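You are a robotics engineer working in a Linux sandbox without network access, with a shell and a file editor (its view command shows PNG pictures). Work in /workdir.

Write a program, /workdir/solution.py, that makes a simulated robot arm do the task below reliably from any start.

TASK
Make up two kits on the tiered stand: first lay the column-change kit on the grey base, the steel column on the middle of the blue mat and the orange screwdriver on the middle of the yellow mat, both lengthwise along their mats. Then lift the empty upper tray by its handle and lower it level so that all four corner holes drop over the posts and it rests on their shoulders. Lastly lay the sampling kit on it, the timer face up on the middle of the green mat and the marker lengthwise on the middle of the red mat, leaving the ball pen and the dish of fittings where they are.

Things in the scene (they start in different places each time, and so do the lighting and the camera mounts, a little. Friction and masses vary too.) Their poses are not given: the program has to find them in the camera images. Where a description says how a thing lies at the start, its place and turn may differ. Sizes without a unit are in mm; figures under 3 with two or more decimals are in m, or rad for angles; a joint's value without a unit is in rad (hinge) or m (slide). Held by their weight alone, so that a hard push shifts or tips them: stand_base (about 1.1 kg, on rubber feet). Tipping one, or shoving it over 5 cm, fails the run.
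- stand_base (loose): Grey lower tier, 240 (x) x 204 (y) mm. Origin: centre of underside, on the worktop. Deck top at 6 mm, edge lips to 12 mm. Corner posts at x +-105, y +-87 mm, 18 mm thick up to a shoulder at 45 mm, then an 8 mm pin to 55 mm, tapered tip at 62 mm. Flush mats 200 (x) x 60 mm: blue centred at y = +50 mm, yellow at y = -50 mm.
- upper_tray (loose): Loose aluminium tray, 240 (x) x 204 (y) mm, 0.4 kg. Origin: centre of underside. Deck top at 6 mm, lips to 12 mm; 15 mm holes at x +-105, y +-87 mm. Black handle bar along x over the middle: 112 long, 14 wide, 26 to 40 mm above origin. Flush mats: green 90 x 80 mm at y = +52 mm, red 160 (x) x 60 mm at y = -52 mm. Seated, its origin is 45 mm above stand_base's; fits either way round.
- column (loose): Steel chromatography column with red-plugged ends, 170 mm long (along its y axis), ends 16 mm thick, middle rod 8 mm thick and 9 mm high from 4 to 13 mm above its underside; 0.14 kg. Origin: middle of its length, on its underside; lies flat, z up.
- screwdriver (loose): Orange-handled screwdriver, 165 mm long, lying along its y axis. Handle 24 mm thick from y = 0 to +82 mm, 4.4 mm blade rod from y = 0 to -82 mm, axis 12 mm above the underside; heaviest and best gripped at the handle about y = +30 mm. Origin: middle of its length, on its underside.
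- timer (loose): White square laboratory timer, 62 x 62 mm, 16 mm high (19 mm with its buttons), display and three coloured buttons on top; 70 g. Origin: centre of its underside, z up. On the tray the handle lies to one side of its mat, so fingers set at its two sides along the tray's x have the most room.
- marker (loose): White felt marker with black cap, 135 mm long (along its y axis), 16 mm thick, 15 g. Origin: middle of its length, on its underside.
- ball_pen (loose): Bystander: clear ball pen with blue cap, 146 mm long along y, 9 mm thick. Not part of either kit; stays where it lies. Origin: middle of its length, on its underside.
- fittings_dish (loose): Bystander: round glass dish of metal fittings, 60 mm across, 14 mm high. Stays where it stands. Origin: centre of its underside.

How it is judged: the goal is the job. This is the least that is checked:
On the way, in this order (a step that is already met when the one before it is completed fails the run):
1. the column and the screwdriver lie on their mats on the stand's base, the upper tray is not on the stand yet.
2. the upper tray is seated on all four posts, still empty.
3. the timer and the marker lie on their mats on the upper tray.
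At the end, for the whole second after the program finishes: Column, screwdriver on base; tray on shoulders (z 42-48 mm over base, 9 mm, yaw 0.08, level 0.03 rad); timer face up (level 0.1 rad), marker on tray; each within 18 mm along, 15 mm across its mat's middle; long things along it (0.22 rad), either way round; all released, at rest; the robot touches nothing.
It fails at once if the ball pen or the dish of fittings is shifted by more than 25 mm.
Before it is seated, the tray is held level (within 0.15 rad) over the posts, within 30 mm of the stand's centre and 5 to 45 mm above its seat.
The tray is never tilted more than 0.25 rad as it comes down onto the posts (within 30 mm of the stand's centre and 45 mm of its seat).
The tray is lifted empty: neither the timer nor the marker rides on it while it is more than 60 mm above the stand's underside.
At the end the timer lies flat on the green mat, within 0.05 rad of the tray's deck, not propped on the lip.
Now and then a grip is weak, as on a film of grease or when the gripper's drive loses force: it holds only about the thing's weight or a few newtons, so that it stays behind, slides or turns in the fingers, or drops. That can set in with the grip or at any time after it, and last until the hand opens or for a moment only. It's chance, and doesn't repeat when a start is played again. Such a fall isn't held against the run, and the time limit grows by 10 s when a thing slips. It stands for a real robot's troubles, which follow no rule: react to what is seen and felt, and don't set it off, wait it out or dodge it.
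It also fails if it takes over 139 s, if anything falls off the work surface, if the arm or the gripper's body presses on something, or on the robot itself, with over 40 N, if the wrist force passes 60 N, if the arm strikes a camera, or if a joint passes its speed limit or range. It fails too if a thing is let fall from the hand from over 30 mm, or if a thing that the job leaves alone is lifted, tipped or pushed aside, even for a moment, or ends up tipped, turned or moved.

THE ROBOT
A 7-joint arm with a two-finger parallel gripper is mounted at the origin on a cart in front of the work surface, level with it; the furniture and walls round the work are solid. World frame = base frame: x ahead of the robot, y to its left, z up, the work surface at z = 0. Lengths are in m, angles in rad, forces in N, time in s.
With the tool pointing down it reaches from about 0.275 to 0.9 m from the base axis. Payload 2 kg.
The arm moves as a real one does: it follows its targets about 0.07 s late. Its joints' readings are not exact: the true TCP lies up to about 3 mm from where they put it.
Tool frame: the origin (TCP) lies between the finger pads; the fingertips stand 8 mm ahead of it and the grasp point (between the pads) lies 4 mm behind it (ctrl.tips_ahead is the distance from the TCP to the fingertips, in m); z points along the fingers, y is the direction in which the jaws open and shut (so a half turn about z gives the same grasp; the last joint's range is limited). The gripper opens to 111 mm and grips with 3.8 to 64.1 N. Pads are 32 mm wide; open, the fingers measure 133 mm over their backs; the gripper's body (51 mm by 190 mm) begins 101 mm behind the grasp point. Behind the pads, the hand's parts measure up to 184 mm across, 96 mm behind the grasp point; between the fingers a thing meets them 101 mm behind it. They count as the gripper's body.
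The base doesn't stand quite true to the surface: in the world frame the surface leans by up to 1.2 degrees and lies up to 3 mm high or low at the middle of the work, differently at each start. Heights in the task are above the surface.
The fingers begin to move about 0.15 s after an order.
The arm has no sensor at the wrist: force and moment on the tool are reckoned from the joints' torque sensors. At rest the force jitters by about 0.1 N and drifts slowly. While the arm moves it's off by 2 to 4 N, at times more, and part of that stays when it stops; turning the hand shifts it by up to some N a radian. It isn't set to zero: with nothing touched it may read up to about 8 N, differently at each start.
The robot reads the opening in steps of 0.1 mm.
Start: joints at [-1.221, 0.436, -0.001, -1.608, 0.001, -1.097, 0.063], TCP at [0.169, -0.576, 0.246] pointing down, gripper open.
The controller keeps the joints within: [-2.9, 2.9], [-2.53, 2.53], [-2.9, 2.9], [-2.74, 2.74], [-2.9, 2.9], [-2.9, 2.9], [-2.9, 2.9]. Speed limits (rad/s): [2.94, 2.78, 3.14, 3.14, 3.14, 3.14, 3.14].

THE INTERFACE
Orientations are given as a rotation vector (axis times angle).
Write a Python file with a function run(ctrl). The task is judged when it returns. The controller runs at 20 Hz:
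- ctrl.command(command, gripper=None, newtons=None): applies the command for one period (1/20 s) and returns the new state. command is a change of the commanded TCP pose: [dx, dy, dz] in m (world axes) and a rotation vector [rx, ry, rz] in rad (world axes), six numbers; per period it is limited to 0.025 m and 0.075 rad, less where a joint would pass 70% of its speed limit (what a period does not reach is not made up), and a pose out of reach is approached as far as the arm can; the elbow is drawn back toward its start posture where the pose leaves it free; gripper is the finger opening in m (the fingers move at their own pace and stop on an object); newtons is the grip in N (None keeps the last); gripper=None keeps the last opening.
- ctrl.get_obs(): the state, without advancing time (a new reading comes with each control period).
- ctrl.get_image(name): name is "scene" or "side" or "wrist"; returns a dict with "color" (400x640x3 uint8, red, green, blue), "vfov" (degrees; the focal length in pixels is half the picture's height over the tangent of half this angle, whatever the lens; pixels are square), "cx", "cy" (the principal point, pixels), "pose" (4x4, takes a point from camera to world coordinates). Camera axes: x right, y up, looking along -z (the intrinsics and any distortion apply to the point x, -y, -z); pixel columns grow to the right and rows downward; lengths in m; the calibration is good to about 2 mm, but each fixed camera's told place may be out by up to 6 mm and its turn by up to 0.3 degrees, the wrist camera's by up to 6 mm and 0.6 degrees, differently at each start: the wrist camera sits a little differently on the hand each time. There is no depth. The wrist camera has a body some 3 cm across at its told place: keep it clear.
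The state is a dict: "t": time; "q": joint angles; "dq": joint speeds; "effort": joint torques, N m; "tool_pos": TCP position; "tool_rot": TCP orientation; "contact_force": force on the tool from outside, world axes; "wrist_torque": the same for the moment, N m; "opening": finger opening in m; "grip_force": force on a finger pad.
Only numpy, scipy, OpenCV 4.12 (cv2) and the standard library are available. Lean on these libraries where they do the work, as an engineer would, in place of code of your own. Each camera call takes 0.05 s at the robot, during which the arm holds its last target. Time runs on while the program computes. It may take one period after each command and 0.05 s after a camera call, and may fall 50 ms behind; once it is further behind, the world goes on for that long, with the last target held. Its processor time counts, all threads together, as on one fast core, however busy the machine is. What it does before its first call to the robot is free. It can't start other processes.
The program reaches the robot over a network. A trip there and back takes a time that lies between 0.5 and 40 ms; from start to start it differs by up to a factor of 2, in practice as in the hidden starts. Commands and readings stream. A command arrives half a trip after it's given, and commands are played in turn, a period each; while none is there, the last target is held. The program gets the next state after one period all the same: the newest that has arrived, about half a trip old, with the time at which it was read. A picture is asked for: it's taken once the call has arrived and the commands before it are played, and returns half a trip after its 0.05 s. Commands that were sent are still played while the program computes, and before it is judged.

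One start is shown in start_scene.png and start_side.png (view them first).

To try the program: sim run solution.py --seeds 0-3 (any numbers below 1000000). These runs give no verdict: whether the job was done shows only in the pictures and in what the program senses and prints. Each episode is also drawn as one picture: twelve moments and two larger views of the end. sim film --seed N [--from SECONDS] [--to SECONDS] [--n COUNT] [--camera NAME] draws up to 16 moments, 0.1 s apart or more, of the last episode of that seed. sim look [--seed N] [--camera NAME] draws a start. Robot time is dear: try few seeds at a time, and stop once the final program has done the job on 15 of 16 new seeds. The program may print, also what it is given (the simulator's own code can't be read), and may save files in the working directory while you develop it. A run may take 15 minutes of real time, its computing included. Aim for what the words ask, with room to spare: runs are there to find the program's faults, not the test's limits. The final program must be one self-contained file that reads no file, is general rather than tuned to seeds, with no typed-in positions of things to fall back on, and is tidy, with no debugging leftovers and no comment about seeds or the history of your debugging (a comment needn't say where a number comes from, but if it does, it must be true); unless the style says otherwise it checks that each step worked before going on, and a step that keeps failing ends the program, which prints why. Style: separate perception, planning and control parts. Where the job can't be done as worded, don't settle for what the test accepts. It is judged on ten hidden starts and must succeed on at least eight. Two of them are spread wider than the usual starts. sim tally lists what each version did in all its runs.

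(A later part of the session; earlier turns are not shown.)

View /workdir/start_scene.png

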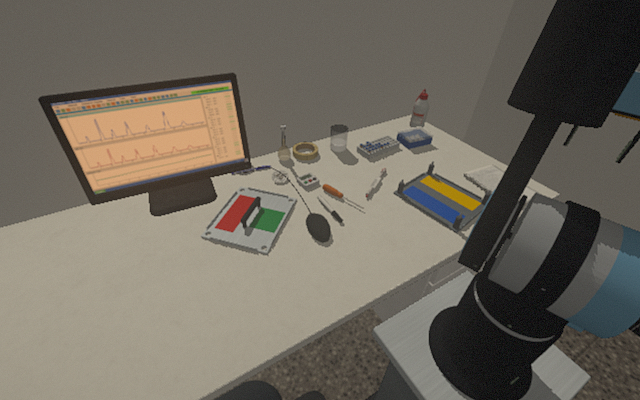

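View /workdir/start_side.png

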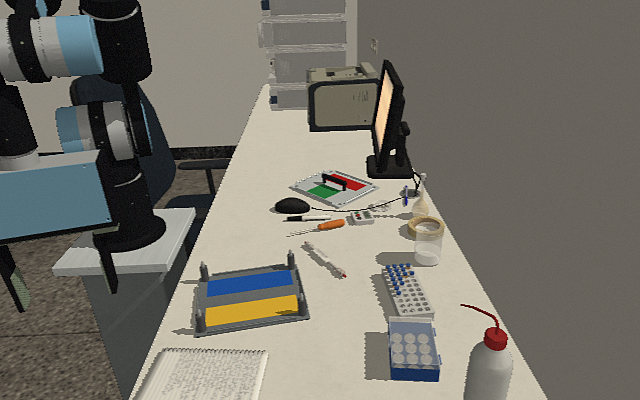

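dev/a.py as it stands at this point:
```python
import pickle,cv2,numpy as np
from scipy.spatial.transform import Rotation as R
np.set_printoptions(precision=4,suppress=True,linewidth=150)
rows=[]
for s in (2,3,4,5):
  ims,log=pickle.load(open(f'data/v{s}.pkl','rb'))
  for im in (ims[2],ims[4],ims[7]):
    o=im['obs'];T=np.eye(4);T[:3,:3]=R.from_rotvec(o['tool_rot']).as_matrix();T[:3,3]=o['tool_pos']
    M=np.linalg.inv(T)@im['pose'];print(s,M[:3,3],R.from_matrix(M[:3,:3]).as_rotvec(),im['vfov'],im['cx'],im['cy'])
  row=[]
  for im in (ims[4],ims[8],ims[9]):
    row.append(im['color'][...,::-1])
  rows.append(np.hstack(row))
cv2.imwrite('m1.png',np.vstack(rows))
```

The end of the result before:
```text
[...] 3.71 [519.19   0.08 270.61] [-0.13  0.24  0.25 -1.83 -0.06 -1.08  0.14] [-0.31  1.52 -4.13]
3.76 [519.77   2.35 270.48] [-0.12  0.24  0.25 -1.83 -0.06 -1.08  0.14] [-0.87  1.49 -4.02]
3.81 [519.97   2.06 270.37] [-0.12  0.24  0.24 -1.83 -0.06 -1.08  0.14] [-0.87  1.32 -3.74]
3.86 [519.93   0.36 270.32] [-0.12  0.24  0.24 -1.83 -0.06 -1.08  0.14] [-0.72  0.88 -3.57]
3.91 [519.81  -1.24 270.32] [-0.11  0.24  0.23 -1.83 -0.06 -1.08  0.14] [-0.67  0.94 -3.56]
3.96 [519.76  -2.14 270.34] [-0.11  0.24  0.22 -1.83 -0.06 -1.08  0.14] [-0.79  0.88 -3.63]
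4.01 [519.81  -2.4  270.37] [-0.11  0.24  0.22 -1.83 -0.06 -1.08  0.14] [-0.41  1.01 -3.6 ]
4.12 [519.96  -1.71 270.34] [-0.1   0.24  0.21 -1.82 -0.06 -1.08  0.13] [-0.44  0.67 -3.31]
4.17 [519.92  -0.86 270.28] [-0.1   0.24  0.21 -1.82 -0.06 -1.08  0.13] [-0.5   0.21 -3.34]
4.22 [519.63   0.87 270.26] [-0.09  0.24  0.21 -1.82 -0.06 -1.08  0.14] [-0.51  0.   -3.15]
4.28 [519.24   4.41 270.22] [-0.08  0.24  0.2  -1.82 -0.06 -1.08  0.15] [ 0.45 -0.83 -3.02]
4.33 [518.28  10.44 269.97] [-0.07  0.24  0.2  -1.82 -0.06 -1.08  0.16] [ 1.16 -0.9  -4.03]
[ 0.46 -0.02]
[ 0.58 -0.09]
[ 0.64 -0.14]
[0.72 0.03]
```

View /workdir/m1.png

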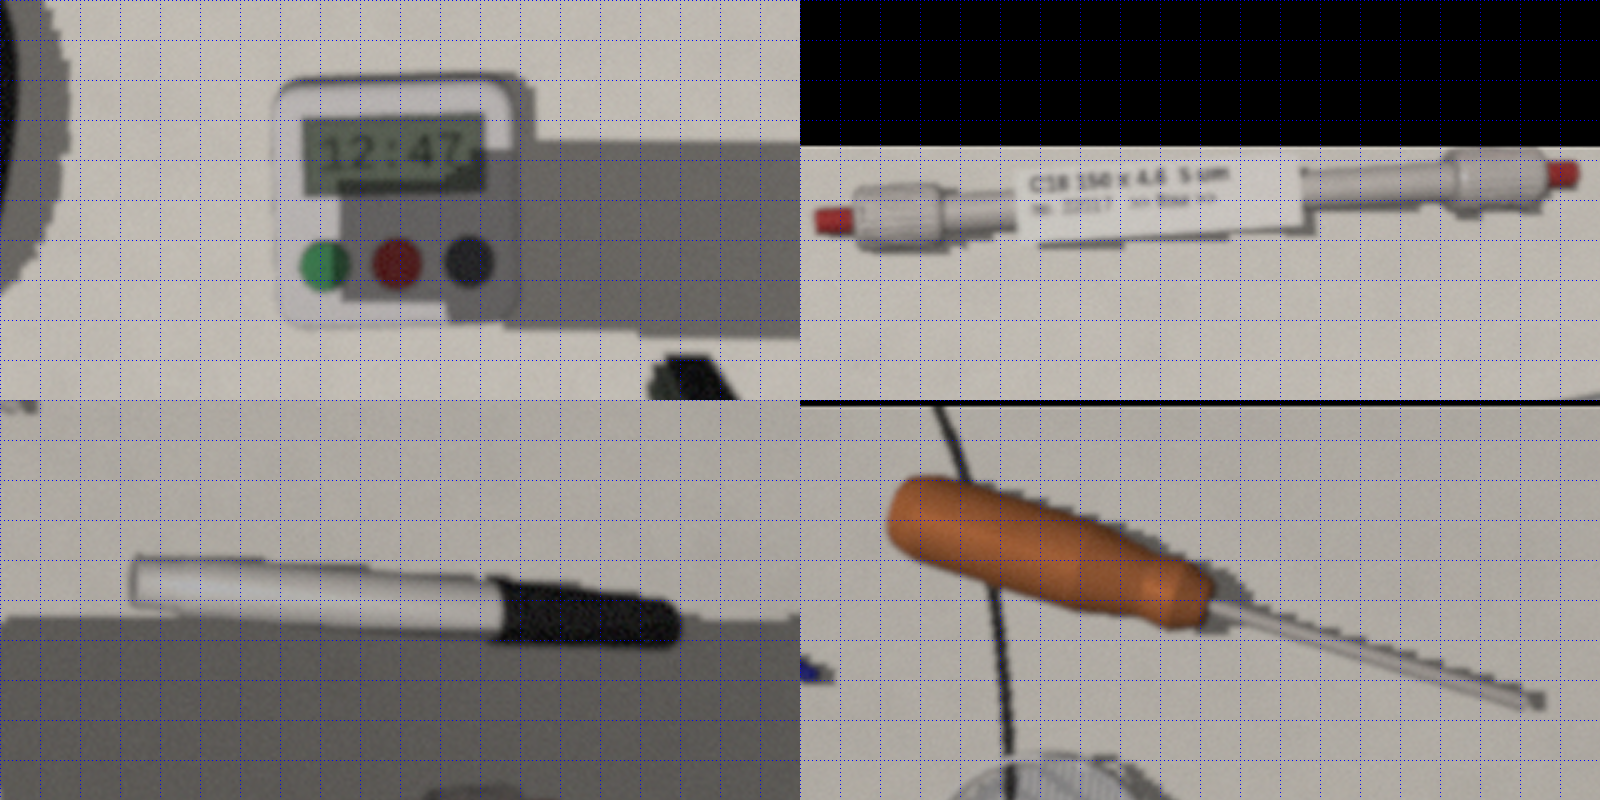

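```bash
cd /workdir; cat > solution.py <<'E'
"""Make up two kits on the tiered stand.

Perception  finds the stand and the tray by their coloured mats, which also serve to calibrate
            the wrist camera and the lean of the bench, and the small things by their coloured parts.
Planning    chooses viewpoints, grasps and hand turns.
Control     streams smooth and force-guarded moves, and works the gripper.
Job         runs the steps in order, checks each one and repeats what went wrong.

Poses are in the bench frame (z = 0 on the work surface) unless said otherwise. A hand pose is
[x, y, z, yaw, tilt about x, tilt about y] of the TCP. Units: m, rad, N, s.
"""
from dataclasses import dataclass
from itertools import combinations, product

import cv2
import numpy as np
from numpy.linalg import inv, norm
from scipy.optimize import least_squares
from scipy.spatial.transform import Rotation


class StepFailed(Exception):
    """A step of the job could not be done."""


# ======================================================================================
# The things
# ======================================================================================

@dataclass(frozen=True)
class Mat:
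    colour: str
    y: float
    length: float
    width: float


@dataclass(frozen=True)
class Item:
    """A small thing. Its own x axis runs along its length, toward the handle or the cap."""
    name: str
    plate: str          # where it belongs
    mat: Mat
    width: float        # between the pads
    grip_at: float      # along its x axis
    feature_at: float   # middle of the part that the camera finds, along its x axis
    feature_z: float    # height of that part
    newtons: float
    square: bool = False


BLUE, YELLOW = Mat("blue", 0.050, 0.200, 0.060), Mat("yellow", -0.050, 0.200, 0.060)
GREEN, RED = Mat("green", 0.052, 0.090, 0.080), Mat("red", -0.052, 0.160, 0.060)
MATS = {"stand": (BLUE, YELLOW), "tray": (GREEN, RED)}

COLUMN = Item("column", "stand", BLUE, 0.008, 0.0, 0.0, 0.009, 35.0)
SCREWDRIVER = Item("screwdriver", "stand", YELLOW, 0.024, 0.032, 0.044, 0.012, 30.0)
TIMER = Item("timer", "tray", GREEN, 0.062, 0.0, 0.0, 0.019, 25.0, square=True)
MARKER = Item("marker", "tray", RED, 0.016, 0.0, 0.044, 0.008, 18.0)
ITEMS = (COLUMN, SCREWDRIVER, TIMER, MARKER)

PLATE_HALF = np.array([0.120, 0.102])
DECK = 0.006
POSTS = np.array(list(product((-0.105, 0.105), (-0.087, 0.087))))
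SEAT, POST_TOP = 0.045, 0.062
HANDLE_HALF, HANDLE_WIDTH, HANDLE_TOP = 0.056, 0.014, 0.040
PLUG_SPACING = 0.182
BUTTON_SPACING, BUTTON_ROW = 0.018, 0.015


# ======================================================================================
# Geometry
# ======================================================================================

def rigid(vector):
    """4x4 transform from a shift and a rotation vector."""
    pose = np.eye(4)
    pose[:3, :3] = cv2.Rodrigues(np.array(vector[3:], float))[0]
    pose[:3, 3] = vector[:3]
    return pose


def as_vector(pose):
    return np.r_[pose[:3, 3], Rotation.from_matrix(pose[:3, :3]).as_rotvec()]


def flat(x, y, z=0.0, yaw=0.0):
    return rigid([x, y, z, 0.0, 0.0, yaw])


def apply(pose, points):
    return np.asarray(points) @ pose[:3, :3].T + pose[:3, 3]


def yaw_of(pose):
    return np.arctan2(pose[1, 0], pose[0, 0])


def tilt_of(pose):
    return np.arccos(np.clip(pose[2, 2], -1.0, 1.0))


def heading(vector):
    return np.arctan2(vector[1], vector[0])


def unit(angle):
    return np.array([np.cos(angle), np.sin(angle)])


def wrap(angle, period=2 * np.pi):
    return (angle + period / 2) % period - period / 2


POINT_DOWN = np.diag([1.0, -1.0, -1.0, 1.0])


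def hand_matrix(hand):
    pose = rigid([*hand[:3], hand[4], hand[5], 0.0])
    return pose @ flat(0, 0, 0, hand[3]) @ POINT_DOWN


def hand_vector(pose, near_yaw):
    """Inverse of hand_matrix, with the yaw unwrapped to lie nearest near_yaw."""
    upright = pose @ POINT_DOWN
    axis = np.cross([0.0, 0.0, 1.0], upright[:3, 2])
    tilt = axis / np.sinc(tilt_of(upright) / np.pi)
    yaw = yaw_of(rigid([0, 0, 0, *-tilt]) @ upright)
    return np.r_[pose[:3, 3], near_yaw + wrap(yaw - near_yaw), tilt[:2]]


def level_hand(xy, z, yaw):
    return np.array([xy[0], xy[1], z, yaw, 0.0, 0.0])


def at_height(hand, z):
    return np.r_[hand[:2], z, hand[3:]]


# ======================================================================================
# Perception
# ======================================================================================

HUES = {"red": (168, 5), "orange": (6, 16), "yellow": (18, 38), "green": (52, 88), "blue": (100, 122)}
CHROMA = {"red": (1, -0.5, -0.5), "green": (-0.5, 1, -0.5), "blue": (-0.75, -0.25, 1), "yellow": (0.5, 0.5, -1)}


@dataclass
class Blob:
    """A patch of a picture, measured on a horizontal plane."""
    centre: np.ndarray
    axis: np.ndarray
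    length: float
    width: float
    area: float
    skew: float         # positive if the patch narrows along its axis


class View:
    """One picture. Its camera frame has x right, y down and z ahead."""

    def __init__(self, image):
        self.rgb = image["color"]
        self.focal = self.rgb.shape[0] / 2 / np.tan(np.radians(image["vfov"]) / 2)
        self.centre = np.array([image["cx"], image["cy"]])
        self.told = np.asarray(image["pose"]) @ np.diag([1.0, -1.0, -1.0, 1.0])
        self.pose = self.told
        self.hsv = cv2.cvtColor(cv2.GaussianBlur(self.rgb, (0, 0), 0.6), cv2.COLOR_RGB2HSV)
        self.value = np.ascontiguousarray(self.hsv[..., 2])

    def pixels(self, in_camera):
        return self.centre + self.focal * in_camera[..., :2] / in_camera[..., 2:]

    def project(self, points):
        return self.pixels(apply(inv(self.pose), points))

    def on_plane(self, pixels, z):
        rays = np.c_[(pixels - self.centre) / self.focal, np.ones(len(pixels))] @ self.pose[:3, :3].T
        eye = self.pose[:3, 3]
        return (eye + rays * (z - eye[2]) / rays[:, 2:])[:, :2]

    @staticmethod
    def sample(layer, pixels):
        """Interpolated values, NaN outside the picture."""
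        return cv2.remap(layer.astype(np.float32), pixels.astype(np.float32), None, cv2.INTER_LINEAR,
                         borderValue=(np.nan,) * 3)

    def patch(self, centre, axis, z, along, across):
        """Brightness on a horizontal grid; rows run along the axis, columns across it."""
        xy = centre + along[:, None, None] * axis + across[None, :, None] * np.array([-axis[1], axis[0]])
        return self.sample(self.value, self.project(np.dstack([xy, np.full(xy.shape[:2], z)])))

    def colour_mask(self, colour):
        low, high = HUES[colour]
        hue, saturation, value = cv2.split(self.hsv)
        in_hue = (hue >= low) & (hue <= high) if low < high else (hue >= low) | (hue <= high)
        return in_hue & (saturation > 80) & (saturation * (value / 255.0) > 22)

    def blobs(self, mask, z, min_area, max_area):
        found = []
        for contour in cv2.findContours(mask.astype(np.uint8), cv2.RETR_LIST, cv2.CHAIN_APPROX_NONE)[0]:
            if len(contour) < 8 or cv2.contourArea(contour, oriented=True) >= 0:    # specks and holes
                continue
            outline = self.on_plane(contour[:, 0].astype(float), z)
            moments = cv2.moments((outline * 1e3).astype(np.float32))
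            area = moments["m00"] * 1e-6
            if not min_area <= area <= max_area:
                continue
            centre = np.array([moments["m10"], moments["m01"]]) / moments["m00"] * 1e-3
            c, s = axis = unit(np.arctan2(2 * moments["mu11"], moments["mu20"] - moments["mu02"]) / 2)
            skew = (moments["nu30"] * c ** 3 + 3 * moments["nu21"] * c * c * s
                    + 3 * moments["nu12"] * c * s * s + moments["nu03"] * s ** 3)
            found.append(Blob(centre, axis, np.ptp(outline @ axis), np.ptp(outline @ [-s, c]), area, skew))
        return found

    def colour_blobs(self, colour, z, min_area, max_area):
        return self.blobs(self.colour_mask(colour), z, min_area, max_area)


# ---- The stand and the tray ("plates") ----

@dataclass
class PlateFit:
    view: View
    plate: str
    in_camera: np.ndarray
    covariance: np.ndarray      # of a small motion in the plate's own frame
    points: int

    @property
    def pose(self):
        return self.view.pose @ self.in_camera


def guess_plate(view, plate, z=0.0):
    """Rough pose from the pair of colour patches most like the plate's mats: (misfit, pose) or None."""
    first, second = MATS[plate]
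    guesses = []
    for a, b in product(*(view.colour_blobs(mat.colour, z + DECK, 0.0015, 0.03) for mat in MATS[plate])):
        gap = a.centre - b.centre
        spacing = abs(norm(gap) / (first.y - second.y) - 1)
        if spacing < 0.4:
            size = sum(abs(np.log(blob.area / (mat.length * mat.width))) for blob, mat in ((a, first), (b, second)))
            guesses.append((3 * spacing + size, flat(*(a.centre + b.centre) / 2, z, heading(gap) - np.pi / 2)))
    return min(guesses, key=lambda guess: guess[0], default=None)


def mat_outline(plate):
    """Points along the mats' edges, their outward normals and the colour inside."""
    rows = []
    for mat, side in product(MATS[plate], (-1, 1)):
        x, y = mat.length / 2, mat.width / 2
        rows += [(t, mat.y + side * y, DECK, 0, side, 0, *CHROMA[mat.colour])
                 for t in np.arange(0.005 - x, x - 0.004, 0.005)]
        rows += [(side * x, mat.y + t, DECK, side, 0, 0, *CHROMA[mat.colour])
                 for t in np.arange(0.005 - y, y - 0.004, 0.003)]
    return np.hsplit(np.array(rows), 3)


OUTLINES = {plate: mat_outline(plate) for plate in MATS}


def find_edges(view, plate, in_camera, reach):
    """Sub-pixel mat edges within reach (pixels) of a pose: model points, pixels, picture normals."""
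    points, normals, chroma = OUTLINES[plate]
    pixels, ahead, outside = (view.pixels(apply(in_camera, points + 1e-3 * shift))
                              for shift in (0.0, np.cross(normals, [0, 0, 1]), normals))
    normal = (ahead - pixels)[:, ::-1] * [1, -1]
    normal *= np.sign(np.sum((outside - pixels) * normal, 1, keepdims=True)) / norm(normal, axis=1, keepdims=True)

    steps = np.arange(-reach - 4, reach + 4.1, 0.5)
    colours = view.sample(view.rgb, pixels[:, None] + normal[:, None] * steps[:, None])
    profile = np.sum(colours * chroma[:, None], 2)
    steepest = np.nan_to_num(profile[:, 6:-10] - profile[:, 10:-6]).argmax(1) + 8
    window = np.arange(len(points))[:, None], steepest[:, None] + np.arange(-8, 9)
    profile, colours = profile[window], colours[window]

    inner, outer = profile[:, :3].mean(1), profile[:, -3:].mean(1)
    share = (profile[:, 3:-3] - outer[:, None]) / np.maximum(inner - outer, 1.0)[:, None]
    offset = 0.5 * (share.sum(1) - share.shape[1] / 2)
    # Only an edge against the bare deck counts, not one against a finger, a post or the handle.
    light_in, light_out = colours[:, :3].mean(1).max(1), colours[:, -3:].mean(1).max(1)
    good = ((inner - outer > 0.3 * light_in) & (abs(outer) < 0.2 * light_out) & (light_in > 30)
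            & (light_out > 0.45 * light_in) & (light_out < 2.2 * light_in) & (abs(offset) < 1.5))
    return points[good], (pixels + normal * (steps[steepest] + offset)[:, None])[good], normal[good]


def fit_plate(view, plate, guess, min_points=90):
    """Full pose of a plate from its mats' edges, starting at a guess; None if it does not fit."""
    in_camera = inv(view.pose) @ guess
    for reach in (24, 12, 5, 2):
        points, pixels, normals = find_edges(view, plate, in_camera, reach)
        if len(points) < min_points // 2:
            return None

        def misfit(motion):
            error = view.pixels(apply(in_camera @ rigid(motion), points)) - pixels
            return np.r_[np.sum(error * normals, 1), motion / [0.04, 0.04, 0.02, 0.05, 0.05, 0.4]]

        result = least_squares(misfit, np.zeros(6), loss="soft_l1" if reach > 5 else "cauchy",
                               f_scale=max(0.4, reach / 12), x_scale=[1, 1, 3, 30, 30, 10], max_nfev=12)
        in_camera = in_camera @ rigid(result.x)
    inliers = int(np.sum(abs(result.fun[:-6]) < 0.7))
    if inliers < max(min_points, 0.7 * len(points)):
        return None
    return PlateFit(view, plate, in_camera, 0.4 ** 2 * inv(result.jac.T @ result.jac), inliers)


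def find_plate(view, plate, expected):
    """Fit from the expected pose, or failing that from the colour patches."""
    fit = fit_plate(view, plate, expected)
    if fit is None or fit.points < 130:
        for z in (0.0, SEAT):
            guess = guess_plate(view, plate, z)
            other = guess and fit_plate(view, plate, guess[1])
            if other and (fit is None or other.points > fit.points):
                return other
    return fit


class Calibration:
    """The wrist camera's true seat on the hand, and the bench's height and lean."""

    PRIOR = np.array([0.0035] * 3 + [0.006] * 3 + [0.015, 0.02, 0.02])
    ARM_ERROR = np.array([0.0005, 0.0005, 0.0008, 0.003, 0.003, 0.002])

    def __init__(self):
        self.mount, self.bench = np.eye(4), np.eye(4)
        self.fits, self.touches = [], []

    @staticmethod
    def unpack(x):
        return rigid(x[:6]), rigid([0.0, 0.0, *x[6:9], 0.0])

    def camera_pose(self, view):
        return inv(self.bench) @ view.told @ self.mount

    def solve(self):
        """Make all plate fits and fingertip touches agree; returns the plates' poses."""
        whiten = [inv(np.linalg.cholesky(fit.covariance + np.diag(self.ARM_ERROR ** 2))) for fit in self.fits]

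        def plates(x):
            return {plate: flat(a, b, 0.0, yaw) for plate, (a, b, yaw) in zip(MATS, x[9:].reshape(-1, 3))}

        def misfit(x):
            (mount, bench), poses = self.unpack(x), plates(x)
            errors = [weight @ as_vector(inv(fit.view.told @ mount @ fit.in_camera) @ bench @ poses[fit.plate])
                      for fit, weight in zip(self.fits, whiten)]
            heights = [apply(inv(bench), point)[2] / 0.0003 for point in self.touches]
            return np.concatenate([*errors, heights, x[:9] / self.PRIOR])

        seen = {fit.plate: fit.pose for fit in self.fits}
        start = np.concatenate([np.zeros(9), *([*seen[plate][:2, 3], yaw_of(seen[plate])] for plate in MATS)])
        x = least_squares(misfit, start, method="lm", max_nfev=100).x
        self.mount, self.bench = self.unpack(x)
        return plates(x)


# ---- The small things ----

@dataclass
class Sighting:
    feature: np.ndarray     # where the thing's coloured part lies
    axis: np.ndarray        # the thing's x axis
    sureness: float         # that the axis does not point the other way
    quality: float
    view: View


def detect_column(view, z):
    plugs = view.colour_blobs("red", z, 8e-6, 110e-6)
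    buttons = view.colour_blobs("green", z, 30e-6, 200e-6)
    plugs = [plug for plug in plugs if plug.length < 0.016
             and all(norm(plug.centre - button.centre) > 1.3 * BUTTON_SPACING for button in buttons)]
    for a, b in combinations(plugs, 2):
        span = a.centre - b.centre
        error = abs(norm(span) - PLUG_SPACING)
        if error < 0.014:
            yield Sighting((a.centre + b.centre) / 2, span / norm(span), 1.0, 1 - error / 0.02, view)


def detect_screwdriver(view, z):
    mask = cv2.morphologyEx(view.colour_mask("orange").astype(np.uint8), cv2.MORPH_OPEN, np.ones((3, 3)))
    for blob in view.blobs(mask, z, 1000e-6, 2300e-6):
        if 0.072 < blob.length < 0.094 and 0.018 < blob.width < 0.031:
            yield Sighting(blob.centre, -np.sign(blob.skew) * blob.axis, abs(blob.skew), 1.0, view)


def detect_timer(view, z):
    for green, red in product(*(view.colour_blobs(colour, z, 45e-6, 190e-6) for colour in ("green", "red"))):
        step = red.centre - green.centre
        if abs(norm(step) - BUTTON_SPACING) < 0.0035 and max(green.length, red.length) < 0.017:
            axis = step / norm(step)
            whole = min(green.area, red.area) / max(green.area, red.area)
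            yield Sighting(red.centre + BUTTON_ROW * np.array([-axis[1], axis[0]]), axis, 1.0, whole, view)


def barrel_evidence(view, cap, direction, z):
    """How strongly lengthwise shading, as on the marker's barrel, shows beyond one end of the cap."""
    strip = view.patch(cap.centre, direction, z, np.arange(0.028, 0.100, 0.002), np.arange(-0.012, 0.0121, 0.002))
    strip = strip[np.isfinite(strip).all(1)]
    if len(strip) < 10:
        return 0.0
    return min(0.6, np.abs(np.median(np.diff(np.log(strip + 10), axis=1), axis=0)).sum())


def detect_marker(view, z):
    """The cap: a dark, tapering patch of the right size, at whichever threshold shows it best."""
    value = cv2.morphologyEx(view.value, cv2.MORPH_CLOSE, cv2.getStructuringElement(cv2.MORPH_ELLIPSE, (7, 7)))
    caps = []
    for threshold in (28, 38, 50, 64, 80, 100, 120):
        for blob in view.blobs(value < threshold, z, 380e-6, 800e-6):
            if 0.037 < blob.length < 0.052 and 0.011 < blob.width < 0.020:
                misfit = abs(blob.length - 0.0445) / 0.008 + abs(blob.area - 580e-6) / 300e-6
                caps.append((misfit, blob))
    taken = []
    for misfit, cap in sorted(caps, key=lambda entry: entry[0]):
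        if any(norm(cap.centre - other) < 0.01 for other in taken):
            continue
        taken.append(cap.centre)
        patch = view.patch(cap.centre, cap.axis, z, np.linspace(-0.015, 0.015, 9), np.array([-0.012, 0.0, 0.012]))
        left, middle, right = np.median(patch, axis=0)
        if not middle < 0.62 * min(left, right):
            continue
        vote = (np.clip(cap.skew / 0.04, -0.6, 0.6) + barrel_evidence(view, cap, -cap.axis, z)
                - barrel_evidence(view, cap, cap.axis, z))
        yield Sighting(cap.centre, np.sign(vote) * cap.axis, abs(vote), (0.5 + abs(vote)) / (1 + misfit), view)


DETECTORS = {COLUMN: detect_column, SCREWDRIVER: detect_screwdriver, TIMER: detect_timer, MARKER: detect_marker}


class Scene:
    """What is known of where things are."""

    def __init__(self, ctrl):
        self.ctrl = ctrl
        self.calibration = Calibration()
        self.plates = {}
        self.sightings = {item: [] for item in ITEMS}

    def wrist_view(self):
        view = View(self.ctrl.get_image("wrist"))
        view.pose = self.calibration.camera_pose(view)
        return view

    def glance(self, plate):
        """Rough pose of a plate from the fixed cameras, or None."""
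        guesses = [guess_plate(View(self.ctrl.get_image(name)), plate) for name in ("scene", "side")]
        return min(filter(None, guesses), key=lambda guess: guess[0], default=(None, None))[1]

    def support(self, xy):
        """Height of the highest deck under a point, or of the bench."""
        heights = [0.0]
        for pose in self.plates.values():
            local = apply(inv(pose), [*xy, pose[2, 3]])[:2]
            if np.all(abs(local) < PLATE_HALF):
                heights.append(apply(pose, [*local, DECK])[2])
        return max(heights)

    def is_fixture(self, view, point):
        """Whether a point, as seen in this view, falls on a post or on the tray's handle."""
        posts = [(*post, z) for post in POSTS for z in np.linspace(DECK, POST_TOP, 6)]
        handle = [(x, 0.0, 0.033) for x in np.linspace(-HANDLE_HALF, HANDLE_HALF, 12)]
        parts = np.vstack([apply(self.plates["stand"], posts), apply(self.plates["tray"], handle)])
        return norm(view.on_plane(view.project(parts), point[2]) - point[:2], axis=1).min() < 0.010

    def spot(self, item, view):
        """Note the sightings of an item in a view, on the bench, the base or the raised tray."""
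        tray_deck = self.plates["tray"][2, 3] + DECK
        for level in (0.0, tray_deck) if tray_deck > 0.02 else (0.0,):
            for sighting in DETECTORS[item](view, level + item.feature_z):
                support = self.support(sighting.feature)
                if abs(support - level) > 0.022:
                    continue
                ray = view.project([*sighting.feature, level + item.feature_z])
                sighting.feature = view.on_plane(ray[None], support + item.feature_z)[0]
                if item is MARKER and self.is_fixture(view, np.r_[sighting.feature, support + item.feature_z]):
                    continue
                self.sightings[item].append(sighting)

    def forget(self, item):
        self.sightings[item] = []

    def agreeing(self, item):
        """The best supported group of sightings of an item, oldest first."""
        groups = [[b for b in self.sightings[item] if norm(a.feature - b.feature) < 0.012]
                  for a in self.sightings[item]]
        return max(groups, key=lambda group: sum(s.quality for s in group), default=[])

    def locate(self, item, view=None):
        """An item's pose from its newest sighting (which must be in view, if given), or None."""
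        group = self.agreeing(item)
        if not group or view not in (None, group[-1].view):
            return None
        newest = group[-1]
        vote = sum(s.sureness * s.axis @ newest.axis for s in group)
        axis = -newest.axis if vote < 0 else newest.axis
        middle = newest.feature - item.feature_at * axis
        return flat(*middle, self.support(middle + item.grip_at * axis), heading(axis))

    def clutter(self, item, pose, yaw):
        """Share of the ground beside an item, where the fingers would go, that shows edges."""
        shares = []
        for sighting in self.agreeing(item):
            sides = [sighting.view.patch(pose[:2, 3], unit(yaw + turn), pose[2, 3] + 0.005,
                                         item.width / 2 + np.arange(0.008, 0.027, 0.0015),
                                         np.arange(-0.021, 0.022, 0.0015)) for turn in (np.pi / 2, -np.pi / 2)]
            busy = [np.mean(~(np.hypot(*np.gradient(side)) < 5) | (side < 50)) for side in sides]
            shares.append(busy)
        return np.min(shares, axis=0).max() if shares else 0.0


# ======================================================================================
# Planning
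# ======================================================================================

CAMERA_AHEAD = 0.085        # of the TCP, along the hand's x axis
HAND_HALF_WIDTH = 0.095
FREE_AHEAD = 0.76           # beyond this x the bench carries tall things
MAX_WRIST_TURN = 2.45       # hand yaw from the arm's own direction
TIP_CLEARANCE = 0.003
FINGER_GAP = 0.0065         # between each open pad and the thing
HANDLE_GRIP_Z = 0.027       # TCP over the tray's origin
LOOK_HEIGHT = 0.14


def yaw_options(xy, yaw, period=np.pi):
    """The hand yaws equivalent to yaw that the wrist can take at xy, each with a cost."""
    bearing = heading(xy)
    options = []
    for k in range(round(2 * np.pi / period)):
        turn = wrap(yaw + k * period - bearing)
        if abs(turn) < MAX_WRIST_TURN:
            option = bearing + turn
            front = xy[0] + max(CAMERA_AHEAD * np.cos(option) + 0.02, HAND_HALF_WIDTH * abs(np.sin(option)))
            options.append((option, 2 * max(0.0, abs(turn) - 1.7) + 25 * max(0.0, front - FREE_AHEAD)))
    return options


def nearest_yaw(xy, yaw, current):
    return min(yaw_options(xy, yaw), key=lambda option: abs(option[0] - current) + option[1])[0]


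def choose_turns(current, picks, places):
    """The pick and place yaws that take the least turning and the least risk."""
    pick, place = min(product(picks, places),
                      key=lambda p: 0.5 * abs(p[0][0] - current) + abs(p[1][0] - p[0][0]) + p[0][1] + p[1][1])
    return pick[0], place[0]


def viewpoint(xy, z, yaw):
    """A hand pose whose camera sees xy clear of the fingers."""
    spot = np.asarray(xy) - 0.035 * unit(yaw)
    return level_hand(spot * np.clip(norm(spot), 0.33, 0.80) / norm(spot), z, yaw)


def item_viewpoints(scene):
    """Views of the bench between the stand and the tray, near and far."""
    y = np.mean([pose[1, 3] for pose in scene.plates.values()])
    return [level_hand((x, y), 0.29, 0.0) for x in (0.44, 0.64)]


def search_viewpoints(near):
    """Views that cover the bench within reach, in a short tour that starts near a point."""
    left = [level_hand((x, y), 0.30, 0.0) for x, y in product((0.38, 0.50, 0.62), (-0.32, 0.0, 0.28))]
    tour = []
    while left:
        tour.append(left.pop(int(np.argmin([norm(hand[:2] - near) for hand in left]))))
        near = tour[-1][:2]
    return tour


def grip_point(item, pose):
    return apply(pose, [item.grip_at, 0.0, 0.0])


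def mat_pose(scene, item):
    return scene.plates[item.plate] @ flat(0.0, item.mat.y, DECK)


def plan_item_turns(scene, item, pose, current):
    """Hand yaws for picking an item up and for laying it along its mat."""
    mat = mat_pose(scene, item)
    picks = yaw_options(grip_point(item, pose)[:2], yaw_of(pose), np.pi / 2 if item.square else np.pi)
    if item.square:
        picks = [(yaw, cost + 10 * scene.clutter(item, pose, yaw)) for yaw, cost in picks]
    jaws_along_tray = np.pi / 2 if item.square else 0.0
    return choose_turns(current, picks, yaw_options(mat[:2, 3], yaw_of(mat) + jaws_along_tray))


def plan_item_move(scene, item, pose, pick_yaw, place_yaw, tips_ahead):
    """Hand poses for gripping an item and for setting it down."""
    point = grip_point(item, pose)
    pick_yaw += wrap(yaw_of(pose) - pick_yaw, np.pi / 2 if item.square else np.pi)
    pick = level_hand(point, point[2] + TIP_CLEARANCE + tips_ahead, pick_yaw)
    mat = mat_pose(scene, item)
    point = mat[:3, 3] + np.r_[item.grip_at * unit(yaw_of(pose) + place_yaw - pick_yaw), 0.0]
    return pick, level_hand(point, point[2] + TIP_CLEARANCE + tips_ahead, place_yaw)


def carry_height(scene):
    """Height at which a carried thing's underside clears the posts and the tray's handle."""
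    return max(POST_TOP, scene.plates["tray"][2, 3] + HANDLE_TOP) + 0.026


def plan_handle_grip(tray, yaw):
    """Hand pose on the middle of the handle, square to the tray."""
    turn = np.pi if abs(wrap(yaw_of(tray) - yaw)) > np.pi / 2 else 0.0
    return hand_vector(tray @ flat(0.0, 0.0, HANDLE_GRIP_Z, turn) @ POINT_DOWN, yaw)


def plan_seat(stand, tray_in_hand, yaw, above=0.0):
    """Hand pose that holds the tray level over the posts, some way above its seat."""
    hands = [hand_vector(stand @ flat(0.0, 0.0, SEAT + above, turn) @ inv(tray_in_hand), yaw)
             for turn in (0.0, np.pi)]
    return min(hands, key=lambda hand: abs(hand[3] - yaw))


def lies_on_mat(scene, item, pose, slack=1.0):
    offset = inv(mat_pose(scene, item)) @ pose
    turn = 0.0 if item.square else abs(wrap(yaw_of(offset), np.pi))
    return (abs(offset[0, 3]) < 0.011 * slack and abs(offset[1, 3]) < 0.009 * slack
            and abs(offset[2, 3]) < 0.005 and turn < 0.13 * slack)


def is_seated(stand, tray):
    offset = inv(stand) @ tray
    return (norm(offset[:2, 3]) < 0.007 and abs(offset[2, 3] - SEAT) < 0.0035
            and abs(wrap(yaw_of(offset), np.pi)) < 0.06 and tilt_of(offset) < 0.03)


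# ======================================================================================
# Control
# ======================================================================================

PERIOD = 0.05
WIDE_OPEN = 0.111
EMPTY = 0.003               # an opening below this holds nothing


class Arm:
    SPEED, TURN_RATE, WRIST_RATE = 0.40, 1.35, 1.7
    RAMP = np.convolve(np.ones(10), np.ones(3)) / 30    # smooths the start and the end of a move
    BLEND = 5                                           # periods by which the legs of a path overlap

    def __init__(self, ctrl, calibration):
        self.ctrl, self.calibration = ctrl, calibration
        self.state = ctrl.get_obs()
        self.target = self.world_pose()
        self.opening, self.newtons = WIDE_OPEN, None

    # ---- Sensing ----

    @property
    def time(self):
        return self.state["t"]

    def world_pose(self):
        return rigid(np.r_[self.state["tool_pos"], self.state["tool_rot"]])

    def to_hand(self, world_pose):
        return hand_vector(inv(self.calibration.bench) @ world_pose, heading(world_pose[:2, 3]))

    @property
    def hand(self):
        return self.to_hand(self.world_pose())

    @property
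    def goal(self):
        return self.to_hand(self.target)

    @property
    def force(self):
        return np.asarray(self.state["contact_force"])

    def is_empty(self):
        return self.state["opening"] < EMPTY

    # ---- Motion ----

    def send(self, start, end):
        turn = Rotation.from_matrix(end[:3, :3] @ start[:3, :3].T).as_rotvec()
        self.state = self.ctrl.command(np.r_[end[:3, 3] - start[:3, 3], turn], self.opening, self.newtons)

    def step_to(self, hand):
        previous, self.target = self.target, self.calibration.bench @ hand_matrix(hand)
        self.send(previous, self.target)

    def wait(self, periods):
        for _ in range(periods):
            self.send(self.target, self.target)

    def path(self, waypoints, speed):
        """Hand poses, one per period, along straight legs with rounded corners."""
        start = here = self.goal
        steps = np.zeros((0, 6))
        for there in waypoints:
            leg = there - here
            if abs(leg).max() < 1e-4:
                continue
            wrist_turn = leg[3] - wrap(heading(there) - heading(here))
            seconds = max(norm(leg[:3]) / speed, norm(leg[3:]) / self.TURN_RATE, abs(wrist_turn) / self.WRIST_RATE)
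            count = int(np.ceil(seconds / PERIOD))
            new = np.outer(np.convolve(np.ones(count) / count, self.RAMP), leg)
            overlap = min(self.BLEND, len(steps))
            new[:overlap] += steps[len(steps) - overlap:]
            steps = np.vstack([steps[:len(steps) - overlap], new])
            here = there
        return start + np.cumsum(steps, axis=0)

    def move(self, *waypoints, speed=SPEED, stop_if=None):
        """Follow a path; returns False, having braked, if stop_if came true on the way."""
        for hand in self.path(waypoints, speed):
            step = hand - self.goal
            self.step_to(hand)
            if stop_if and stop_if():
                for share in (0.75, 0.5, 0.25):
                    self.step_to(self.goal + share * step)
                return False
        return True

    def settle(self, tolerance=0.001):
        """Wait for the arm to arrive, and make up any motion that it has missed."""
        for period in range(10):
            before = self.hand
            self.wait(1)
            if norm((self.hand - before)[:3]) < 0.0004 and norm((self.hand - self.goal)[:3]) < tolerance:
                return
        error = self.goal - self.hand
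        if norm(error[:3]) > 0.002 or norm(error[3:]) > 0.01:
            goal, self.target = self.goal, self.world_pose()
            self.move(goal)
            self.wait(3)

    def lower(self, z, speed, limit):
        """Go straight down to z; returns the force met if more than limit stops the hand first."""
        rest = self.force
        rate = 0.0
        for _ in range(400):
            left = self.goal[2] - z
            if left < 1e-5:
                break
            rate = min(speed, rate + 0.02, max(0.012, np.sqrt(0.4 * left)))
            self.step_to(at_height(self.goal, max(z, self.goal[2] - rate * PERIOD)))
            if norm(self.force - rest) > limit:
                break
        for _ in range(3):
            if norm(self.force - rest) > limit:
                met = self.force - rest
                self.step_to(at_height(self.goal, min(self.hand[2], self.goal[2] + 0.02)))
                return met
            self.wait(1)
        return None

    # ---- Gripper ----

    def close(self, newtons):
        """Close on a thing; returns whether it is held firmly."""
        self.opening, self.newtons = 0.0, newtons
        self.wait(5)
        for _ in range(12):
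            before = self.state["opening"]
            self.wait(1)
            if abs(self.state["opening"] - before) < 0.0003 and self.state["grip_force"] > 0.7 * newtons:
                return not self.is_empty()
        return False

    def open(self, opening):
        self.opening = min(opening, WIDE_OPEN)
        for _ in range(15):
            self.wait(1)
            if self.state["opening"] > self.opening - 0.003:
                return


# ======================================================================================
# The job
# ======================================================================================

class Job:
    ATTEMPTS = 5
    TRAY_NEWTONS = 55.0
    GENTLE_NEWTONS = 4.0

    def __init__(self, ctrl):
        self.scene = Scene(ctrl)
        self.arm = Arm(ctrl, self.scene.calibration)
        self.tips_ahead = ctrl.tips_ahead

    def say(self, text):
        print(f"{self.arm.time:6.1f} s  {text}")

    def run(self):
        self.survey()
        self.lay_kit(COLUMN, SCREWDRIVER)
        self.seat_tray()
        self.lay_kit(TIMER, MARKER)
        self.say("both kits are made up")

    # ---- Looking ----

    def look_from(self, hand):
        """Take the empty hand to a viewpoint, over everything on the bench, and take a picture."""
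        arm, waypoints = self.arm, [hand]
        if arm.goal[2] < 0.11 and norm((hand - arm.goal)[:4]) > 0.002:
            waypoints.insert(0, at_height(arm.goal, max(0.12, min(hand[2], 0.15))))
        start = arm.goal[2]

        def open_once_clear():
            if arm.hand[2] > min(start + 0.06, 0.11):
                arm.opening = WIDE_OPEN

        arm.move(*waypoints, stop_if=open_once_clear)
        arm.settle(0.002)
        return self.scene.wrist_view()

    def survey(self):
        """Find everything, and calibrate on views of each plate from two sides."""
        scene, views = self.scene, []
        for plate in MATS:
            scene.plates[plate] = scene.glance(plate)
            if scene.plates[plate] is None:
                scene.plates[plate] = self.search_plate(plate)

        def study(plate, *stations):
            for z, yaw in stations:
                views.append(self.look_from(viewpoint(scene.plates[plate][:2, 3], z, yaw)))
                fit = find_plate(views[-1], plate, scene.plates[plate])
                if fit:
                    scene.calibration.fits.append(fit)
                    scene.plates[plate] = fit.pose

        near, far = sorted(MATS, key=lambda plate: norm(scene.plates[plate][:2, 3] - self.arm.hand[:2]))
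        study(near, (0.27, -1.5), (0.19, 0.0))
        views += [self.look_from(hand) for hand in item_viewpoints(scene)]
        study(far, (0.27, 0.0), (0.20, 1.3))
        for plate in MATS:
            if all(fit.plate != plate for fit in scene.calibration.fits):
                scene.plates[plate] = self.search_plate(plate)
                study(plate, (0.27, 0.0), (0.22, 1.0))
            if all(fit.plate != plate for fit in scene.calibration.fits):
                raise StepFailed(f"the {plate}'s mats cannot be measured")

        scene.plates = scene.calibration.solve()
        for view in views:
            view.pose = scene.calibration.camera_pose(view)
            for item in ITEMS:
                scene.spot(item, view)
        self.say("surveyed the bench")

    def search_plate(self, plate):
        for hand in search_viewpoints(self.arm.hand[:2]):
            guess = guess_plate(self.look_from(hand), plate)
            if guess:
                return guess[1]
        raise StepFailed(f"the {plate} is nowhere to be seen")

    def measure_plate(self, plate, yaw, view=None):
        """Update a plate's pose from a close view, going to look for it if it is not where it was."""
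        scene = self.scene
        for attempt in range(4):
            pose = scene.plates[plate]
            if view is None:
                view = self.look_from(viewpoint(pose[:2, 3], pose[2, 3] + 0.17 + 0.04 * attempt, yaw))
            fit = find_plate(view, plate, pose)
            if fit and fit.points >= (120 if attempt == 0 else 90):
                pose = fit.pose
                scene.plates[plate] = flat(*pose[:3, 3], yaw_of(pose)) if plate == "stand" else pose
                return view
            guess = guess_plate(view, plate, pose[2, 3])
            if fit or guess:
                scene.plates[plate] = fit.pose if fit else guess[1]
            elif attempt > 0:
                scene.plates[plate] = self.search_plate(plate)
            view = None
        raise StepFailed(f"the {plate}'s mats cannot be measured")

    def find_item(self, item):
        """An item's pose; if it is not known, look round where the hand is and then everywhere."""
        here = self.arm.goal
        nearby = [level_hand(here, 0.26, here[3]), viewpoint(here[:2], 0.28, nearest_yaw(here[:2], here[3] + 1.2, 0.0))]
        for hand in nearby + search_viewpoints(here[:2]):
            if self.scene.locate(item) is not None:
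                break
            self.scene.spot(item, self.look_from(hand))
        pose = self.scene.locate(item)
        if pose is None:
            raise StepFailed(f"the {item.name} is nowhere to be seen lying face up")
        return pose

    # ---- The small things ----

    def lay_kit(self, *items):
        """Lay items on their mats until one look at the plate shows them all in place."""
        scene, plate = self.scene, items[0].plate
        for item in items:
            self.lay(item)
        for _ in range(self.ATTEMPTS):
            pose = scene.plates[plate]
            view = self.measure_plate(plate, nearest_yaw(pose[:2, 3], yaw_of(pose), self.arm.goal[3]))
            astray = []
            for item in items:
                earlier = scene.sightings[item]
                scene.forget(item)
                scene.spot(item, view)
                pose = scene.locate(item)
                if pose is None:
                    scene.sightings[item] = earlier
                elif not lies_on_mat(scene, item, pose, slack=1.3):
                    astray.append(item)
            if not astray:
                return
            for item in astray:
                self.lay(item)
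        raise StepFailed(f"the kit on the {plate} does not stay in place")

    def lay(self, item):
        for attempt in range(self.ATTEMPTS + 1):
            pose = self.find_item(item)
            if lies_on_mat(self.scene, item, pose):
                self.say(f"the {item.name} lies on its mat")
                return
            if attempt < self.ATTEMPTS:
                self.transfer(item, pose)
        raise StepFailed(f"the {item.name} is not on its mat after {self.ATTEMPTS} attempts")

    def transfer(self, item, pose):
        """One attempt to move an item to its mat, ending with a look at the result."""
        arm, scene = self.arm, self.scene
        pick_yaw, place_yaw = plan_item_turns(scene, item, pose, arm.goal[3])
        point = grip_point(item, pose)
        for height in (LOOK_HEIGHT, LOOK_HEIGHT + 0.08):
            view = self.look_from(level_hand(point, point[2] + height, pick_yaw))
            scene.spot(item, view)
            pose = scene.locate(item, view)
            if pose is not None:
                break
        else:
            self.say(f"the {item.name} is not where it was seen")
            scene.forget(item)
            return

        pick, place = plan_item_move(scene, item, pose, pick_yaw, place_yaw, self.tips_ahead)
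        opening = max(item.width, 0.014) + 2 * FINGER_GAP
        self.reach_down(pick, opening)
        scene.forget(item)
        if not arm.close(item.newtons):
            self.say(f"no firm grip on the {item.name}")
            arm.open(opening)
        else:
            place[2] += arm.goal[2] - pick[2]
            cruise = carry_height(scene) + arm.goal[2] - pose[2, 3]
            route = at_height(arm.goal, cruise), at_height(place, cruise)
            if arm.move(*route, speed=0.35, stop_if=arm.is_empty) and self.set_down(item, place):
                arm.open(max(opening, arm.state["opening"] + 2 * FINGER_GAP))
            else:
                self.say(f"the {item.name} slipped out of the fingers")
                arm.opening = opening
        height = scene.support(arm.goal[:2]) + LOOK_HEIGHT + 0.02
        scene.spot(item, self.look_from(at_height(arm.goal, height)))

    def reach_down(self, grip, opening):
        """Lower the open fingers round a thing. The first time, feel for the bench's exact height."""
        arm, calibration = self.arm, self.scene.calibration
        arm.opening = opening
        above = hand_vector(hand_matrix(grip) @ flat(0.0, 0.0, -0.028), grip[3])
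        arm.move(above)
        arm.settle()
        if not calibration.touches and self.scene.support(grip[:2]) == 0.0:
            arm.lower(grip[2] + 0.005, 0.06, 9.0)
            if arm.lower(grip[2] - TIP_CLEARANCE - 0.009, 0.012, 5.0) is None:
                raise StepFailed("the fingertips did not find the bench")
            calibration.touches.append(apply(arm.world_pose(), [0.0, 0.0, self.tips_ahead]))
            calibration.solve()
            arm.step_to(grip)
            arm.wait(2)
        elif norm(grip[4:]) > 0.05:
            arm.move(grip, speed=0.05)
        elif arm.lower(grip[2], 0.05, 9.0) is not None:
            self.say("the fingers met something on the way down")
            arm.step_to(at_height(arm.goal, arm.hand[2] + 0.001))

    def set_down(self, item, place):
        """Lower a held item onto its mat; returns whether it was still held on arriving."""
        arm = self.arm
        rest = arm.force
        arm.move(at_height(place, place[2] + 0.022), speed=0.2, stop_if=lambda: (arm.force - rest)[2] > 10.0)
        if arm.is_empty():
            return False
        met = arm.lower(place[2] - 0.001, 0.04, 6.0)
        if met is not None and arm.hand[2] > place[2] + 0.004:
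            self.say(f"the {item.name} has shifted in the fingers; easing it down")
            arm.newtons = self.GENTLE_NEWTONS
            arm.wait(4)
            arm.lower(place[2], 0.04, 14.0)
        return True

    # ---- The tray ----

    def seat_tray(self):
        scene = self.scene
        for attempt in range(self.ATTEMPTS + 1):
            stand, tray = scene.plates["stand"], scene.plates["tray"]
            if is_seated(stand, tray):
                self.say("the tray is seated")
                return
            if attempt < self.ATTEMPTS:
                self.transfer_tray(*choose_turns(self.arm.goal[3], yaw_options(tray[:2, 3], yaw_of(tray)),
                                                 yaw_options(stand[:2, 3], yaw_of(stand))))
        raise StepFailed(f"the tray is not seated after {self.ATTEMPTS} attempts")

    def transfer_tray(self, pick_yaw, place_yaw):
        """One attempt to put the tray on the posts, ending with a look at the result."""
        arm, scene = self.arm, self.scene
        self.measure_plate("tray", pick_yaw)
        tray, stand = scene.plates["tray"], scene.plates["stand"]
        if tilt_of(tray) < 0.03:
            tray = flat(*tray[:3, 3], yaw_of(tray))
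        grip = plan_handle_grip(tray, pick_yaw)
        opening = HANDLE_WIDTH + 0.022
        arm.opening = opening
        self.reach_down(grip, opening)
        in_hand = inv(hand_matrix(arm.goal)) @ tray
        if not arm.close(self.TRAY_NEWTONS):
            self.say("no firm grip on the tray")
        else:
            over = plan_seat(stand, in_hand, place_yaw, above=0.045)
            cruise = max(over[2], arm.goal[2] + 0.03)
            route = at_height(arm.goal, cruise), at_height(over, cruise)
            if not (arm.move(*route, speed=0.28, stop_if=arm.is_empty) and self.lower_tray(in_hand)):
                self.say("the tray slipped out of the fingers")
        below = hand_matrix(arm.goal) @ in_hand
        on_stand = norm(below[:2, 3] - stand[:2, 3]) < 0.1
        scene.plates["tray"] = flat(*below[:2, 3], SEAT if on_stand else 0.0, yaw_of(below))
        arm.open(opening)
        self.measure_plate("tray", arm.goal[3])

    def see_tray_in_hand(self, expected):
        self.arm.settle(0.0007)
        view = self.scene.wrist_view()
        hand = hand_matrix(self.arm.hand)
        fit = fit_plate(view, "tray", hand @ expected, min_points=45)
        return expected if fit is None else inv(hand) @ fit.pose

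    def lower_tray(self, in_hand):
        """Line the holes up with the posts and lower the tray; returns whether it was still held."""
        arm, stand = self.arm, self.scene.plates["stand"]
        nudge = np.zeros(6)
        for attempt in range(5):
            for _ in range(3):
                in_hand = self.see_tray_in_hand(in_hand)
                if arm.is_empty():
                    return False
                hover = plan_seat(stand, in_hand, arm.goal[3], above=0.026) + nudge
                if norm((hover - arm.goal) * [1, 1, 0.3, 0.13, 0.04, 0.04]) < 0.001:
                    break
                arm.move(hover, speed=0.1)
            seat = plan_seat(stand, in_hand, arm.goal[3])[2]
            met = arm.lower(seat - 0.003, 0.022, 9.0)
            if arm.is_empty() or arm.hand[2] < seat + 0.003 or attempt == 4:
                break
            self.say("the tray caught on the posts")
            sideways = norm(met[:2])
            nudge[:2] = nudge[:2] + 0.002 * met[:2] / sideways if sideways > 3.0 else 0.004 * unit(attempt * np.pi / 2)
            arm.move(hover, speed=0.1)
        return True


def run(ctrl):
    job = Job(ctrl)
    try:
        job.run()
    except StepFailed as reason:
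        job.say(f"stopping: {reason}")
E
cat > dev/off.py <<'E'
import sys,pickle,time;sys.path.insert(0,'/workdir')
from solution import *
np.set_printoptions(precision=1,suppress=True,linewidth=170)
for s in (2,3,4,5):
    ims,log=pickle.load(open(f'/workdir/data/v{s}.pkl','rb'));V=[View(i) for i in ims];sc=Scene(None)
    for p in MATS:
        g=min(filter(None,[guess_plate(v,p) for v in V[:2]]),key=lambda g:g[0])[1]
        for j,v in enumerate(V[3:11]):
            t=time.process_time();f=find_plate(v,p,g)
            if f: print(p,j,f.points,as_vector(f.pose)*1e3,round(time.process_time()-t,3));sc.calibration.fits.append(f)
    t=time.process_time();sc.plates=sc.calibration.solve();print('cal',as_vector(sc.calibration.mount)*1e3,as_vector(sc.calibration.bench)*1e3,time.process_time()-t)
    for it in ITEMS:
        t=time.process_time()
        for v in V[3:11]: v.pose=sc.calibration.camera_pose(v);sc.spot(it,v)
        print(it.name,round((time.process_time()-t)/8,3))
        for q in sc.sightings[it]: print('   ',V.index(q.view)-3,q.feature*1e3,round(np.degrees(heading(q.axis)),1),round(q.sureness,3),round(q.quality,2))
        if it.square: P=sc.locate(it);print('clutter',[sc.clutter(it,P,yaw_of(P)+k) for k in (0,np.pi/2)])
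E
python3 dev/off.py
```

```text
stand 1 98 [ 483.2  333.7    2.7    0.7   11.8 -150.3] 0.146
stand 2 223 [ 486.9  335.1    0.1   -4.8   16.7 -148.3] 0.076
stand 3 182 [ 486.5  336.4   -0.5   -3.9   30.9 -148.8] 0.088
tray 0 178 [ 478.3 -268.6    0.4   11.7   -1.7 2794.7] 0.081
tray 1 151 [ 482.3 -269.7   -1.7   25.2    1.9 2794. ] 0.09
tray 7 167 [ 477.6 -270.7    0.3    8.1   -5.8 2795.1] 0.094
cal [-1.8  2.2  0.9  2.   1.8 13.7] [ 0.   0.   6.1 -0.9 13.8  0. ] 0.1489575399999996
column 0.01
    4 [708.3  67.6] 70.2 1.0 0.98
    5 [708.6  66.7] -109.8 1.0 0.97
screwdriver 0.005
    1 [627.1 -37.9] -89.0 0.02 1.0
    4 [627.3 -38.1] -88.7 0.019 1.0
    5 [627.2 -38.9] -89.3 0.018 1.0
timer 0.01
    0 [479.6 -88.4] 178.2 1.0 0.79
    1 [480.6 -87.3] 178.5 1.0 0.59
    4 [481.  -87.7] 179.4 1.0 0.84
    5 [483.3 -87.9] 178.4 1.0 0.69
    6 [480.9 -87.3] 178.9 1.0 0.78
clutter [np.float64(0.0), np.float64(0.0)]
marker 0.032
    0 [480.3 -96.2] -178.8 0.417 0.59
    0 [ 566.2 -113.1] -80.6 1.173 0.99
    0 [ 258.9 -630.6] 85.0 0.147 0.37
    1 [ 567.1 -114.8] -80.2 0.997 1.37
    1 [ 479.4 -100.7] -1.2 0.582 0.58
    6 [ 567.5 -115.5] -80.4 1.009 1.35
    7 [479.  -95.2] -1.5 0.289 0.55
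    7 [ 566.4 -113.6] -80.7 0.65 0.67
stand 0 215 [ 423.9 -317.    -3.1    7.5  -18.8   47.1] 0.082
stand 1 170 [ 426.3 -317.1   -6.3   14.6  -13.9   45.4] 0.079
stand 7 217 [ 424.1 -318.8   -4.     4.7  -26.5   47.8] 0.058
tray 2 168 [  447.2   344.1    -0.6    18.      2.7 -1628.2] 0.096
tray 3 159 [  447.    343.9     0.2    13.7    -1.6 -1629. ] 0.09
cal [-2.5  0.9 -0.2  0.2  5.9  8.5] [  0.    0.   -8.7   3.9 -16.    0. ] 0.10701402499999979
column 0.006
    1 [537.3 -77.2] -100.1 1.0 0.96
    5 [537.7 -78.5] -100.0 1.0 0.96
    6 [537.8 -77.5] -100.2 1.0 0.97
screwdriver 0.004
    1 [ 641.8 -198.6] -81.8 0.018 1.0
    5 [ 642.2 -199.7] -82.6 0.014 1.0
    7 [ 641.1 -204. ] -78.9 0.04 1.0
timer 0.006
    4 [676.7 -28.1] 152.1 1.0 0.81
    5 [677.4 -28.7] 152.0 1.0 0.83
clutter [np.float64(0.03183023872679045), np.float64(0.0)]
marker 0.023
    1 [489.2  30.5] 28.5 0.807 0.95
    1 [669.4 -37.5] -32.7 0.112 0.43
    2 [489.3  31.2] 30.4 1.081 1.1
    3 [750. 345.] -49.5 0.591 0.62
    4 [490.9  31. ] 30.7 0.765 1.05
    5 [488.8  29.5] 29.0 1.102 0.99
    6 [490.4  30.7] 29.8 1.075 1.28
stand 0 204 [ 440.1 -351.5   -8.8   15.9    1.2  -76.4] 0.096
stand 1 143 [ 441.1 -351.2  -10.1   21.3    3.5  -78. ] 0.104
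stand 7 182 [ 433.2 -355.2   -9.2   18.2    3.2  -76. ] 0.097
tray 2 171 [ 533.   380.2    2.2    8.8  -22.  2606.5] 0.092
tray 3 97 [ 531.2  387.3    3.6  -17.5  -43.9 2607. ] 0.091
cal [-2.4  5.3  1.3 -0.4 -0.4  2.8] [ 0.   0.  -3.1 16.6  0.7  0. ] 0.1807687050000002
column 0.008
    4 [631.7 -74.1] 12.6 1.0 0.94
screwdriver 0.005
    1 [648.3  95.4] 32.7 0.016 1.0
    4 [646.4  93.7] 30.4 0.008 1.0
    5 [648.8  94.6] 32.7 0.017 1.0
timer 0.009
    0 [ 439.7 -163.2] -132.3 1.0 0.79
    1 [ 439.6 -161.8] -135.5 1.0 0.59
    6 [ 440.7 -161.7] -132.5 1.0 0.83
    7 [ 439.5 -163.8] -132.8 1.0 0.81
clutter [np.float64(0.0), np.float64(0.0)]
marker 0.023
    0 [497.4 -20. ] 8.0 0.937 1.27
    0 [ 447.3 -167.2] -131.2 0.06 0.39
    1 [497.3 -19.4] 8.1 1.165 1.13
    1 [ 446.  -172.7] 48.0 0.026 0.35
    2 [497.4 -18.5] 7.4 0.926 1.37
    4 [497.3 -19.7] 8.2 1.187 1.32
    6 [497.1 -20.1] 7.9 1.143 1.32
    6 [ 447.1 -175.2] 44.4 0.501 0.73
stand 1 148 [ 499.6  260.1    3.    13.9   -3.4 -154.6] 0.053
stand 2 218 [ 500.3  260.9    2.5    3.     1.  -153.8] 0.049
stand 3 217 [ 506.   260.2    2.3   10.4   -2.6 -154.3] 0.062
tray 0 159 [ 422.2 -264.2   -8.1   20.7   -5.1  183.3] 0.064
tray 1 153 [ 423.4 -265.    -7.2   10.5   -8.6  185.9] 0.066
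tray 7 147 [ 422.4 -259.    -7.2   15.3   -2.2  185. ] 0.08
cal [-2.  -2.1 -0.8  2.  -2.6  2.8] [ 0.   0.  -5.  16.9 -5.9  0. ] 0.1498199609999986
column 0.011
    1 [585.2 -89. ] 93.8 1.0 0.97
    5 [585.3 -89.7] 93.7 1.0 0.97
    6 [585.2 -89.4] 93.7 1.0 1.0
screwdriver 0.006
    3 [729.9  74.3] 73.9 0.015 1.0
    4 [730.3  73.6] 72.0 0.016 1.0
    5 [730.7  72.8] 73.0 0.018 1.0
timer 0.012
    0 [456.4 -17.1] -88.5 1.0 0.8
    1 [456.9 -16. ] -88.1 1.0 0.7
    2 [456.8 -14.8] -88.0 1.0 0.68
    4 [456.9 -16.2] -88.6 1.0 0.79
    6 [457.  -16.2] -88.6 1.0 0.78
clutter [np.float64(0.0), np.float64(0.10610079575596817)]
marker 0.032
    0 [466.4 -10.1] 91.9 0.001 0.37
    1 [ 640.3 -188.6] -93.7 1.105 1.38
    1 [465.8 -15.4] 91.9 0.037 0.34
    2 [466.6 -21.2] -88.4 0.02 0.27
    3 [747.9 346.3] -54.3 0.577 0.59
    4 [466.9 -15.3] 92.0 0.199 0.37
    5 [ 639.7 -190.5] -94.8 0.896 1.27
```

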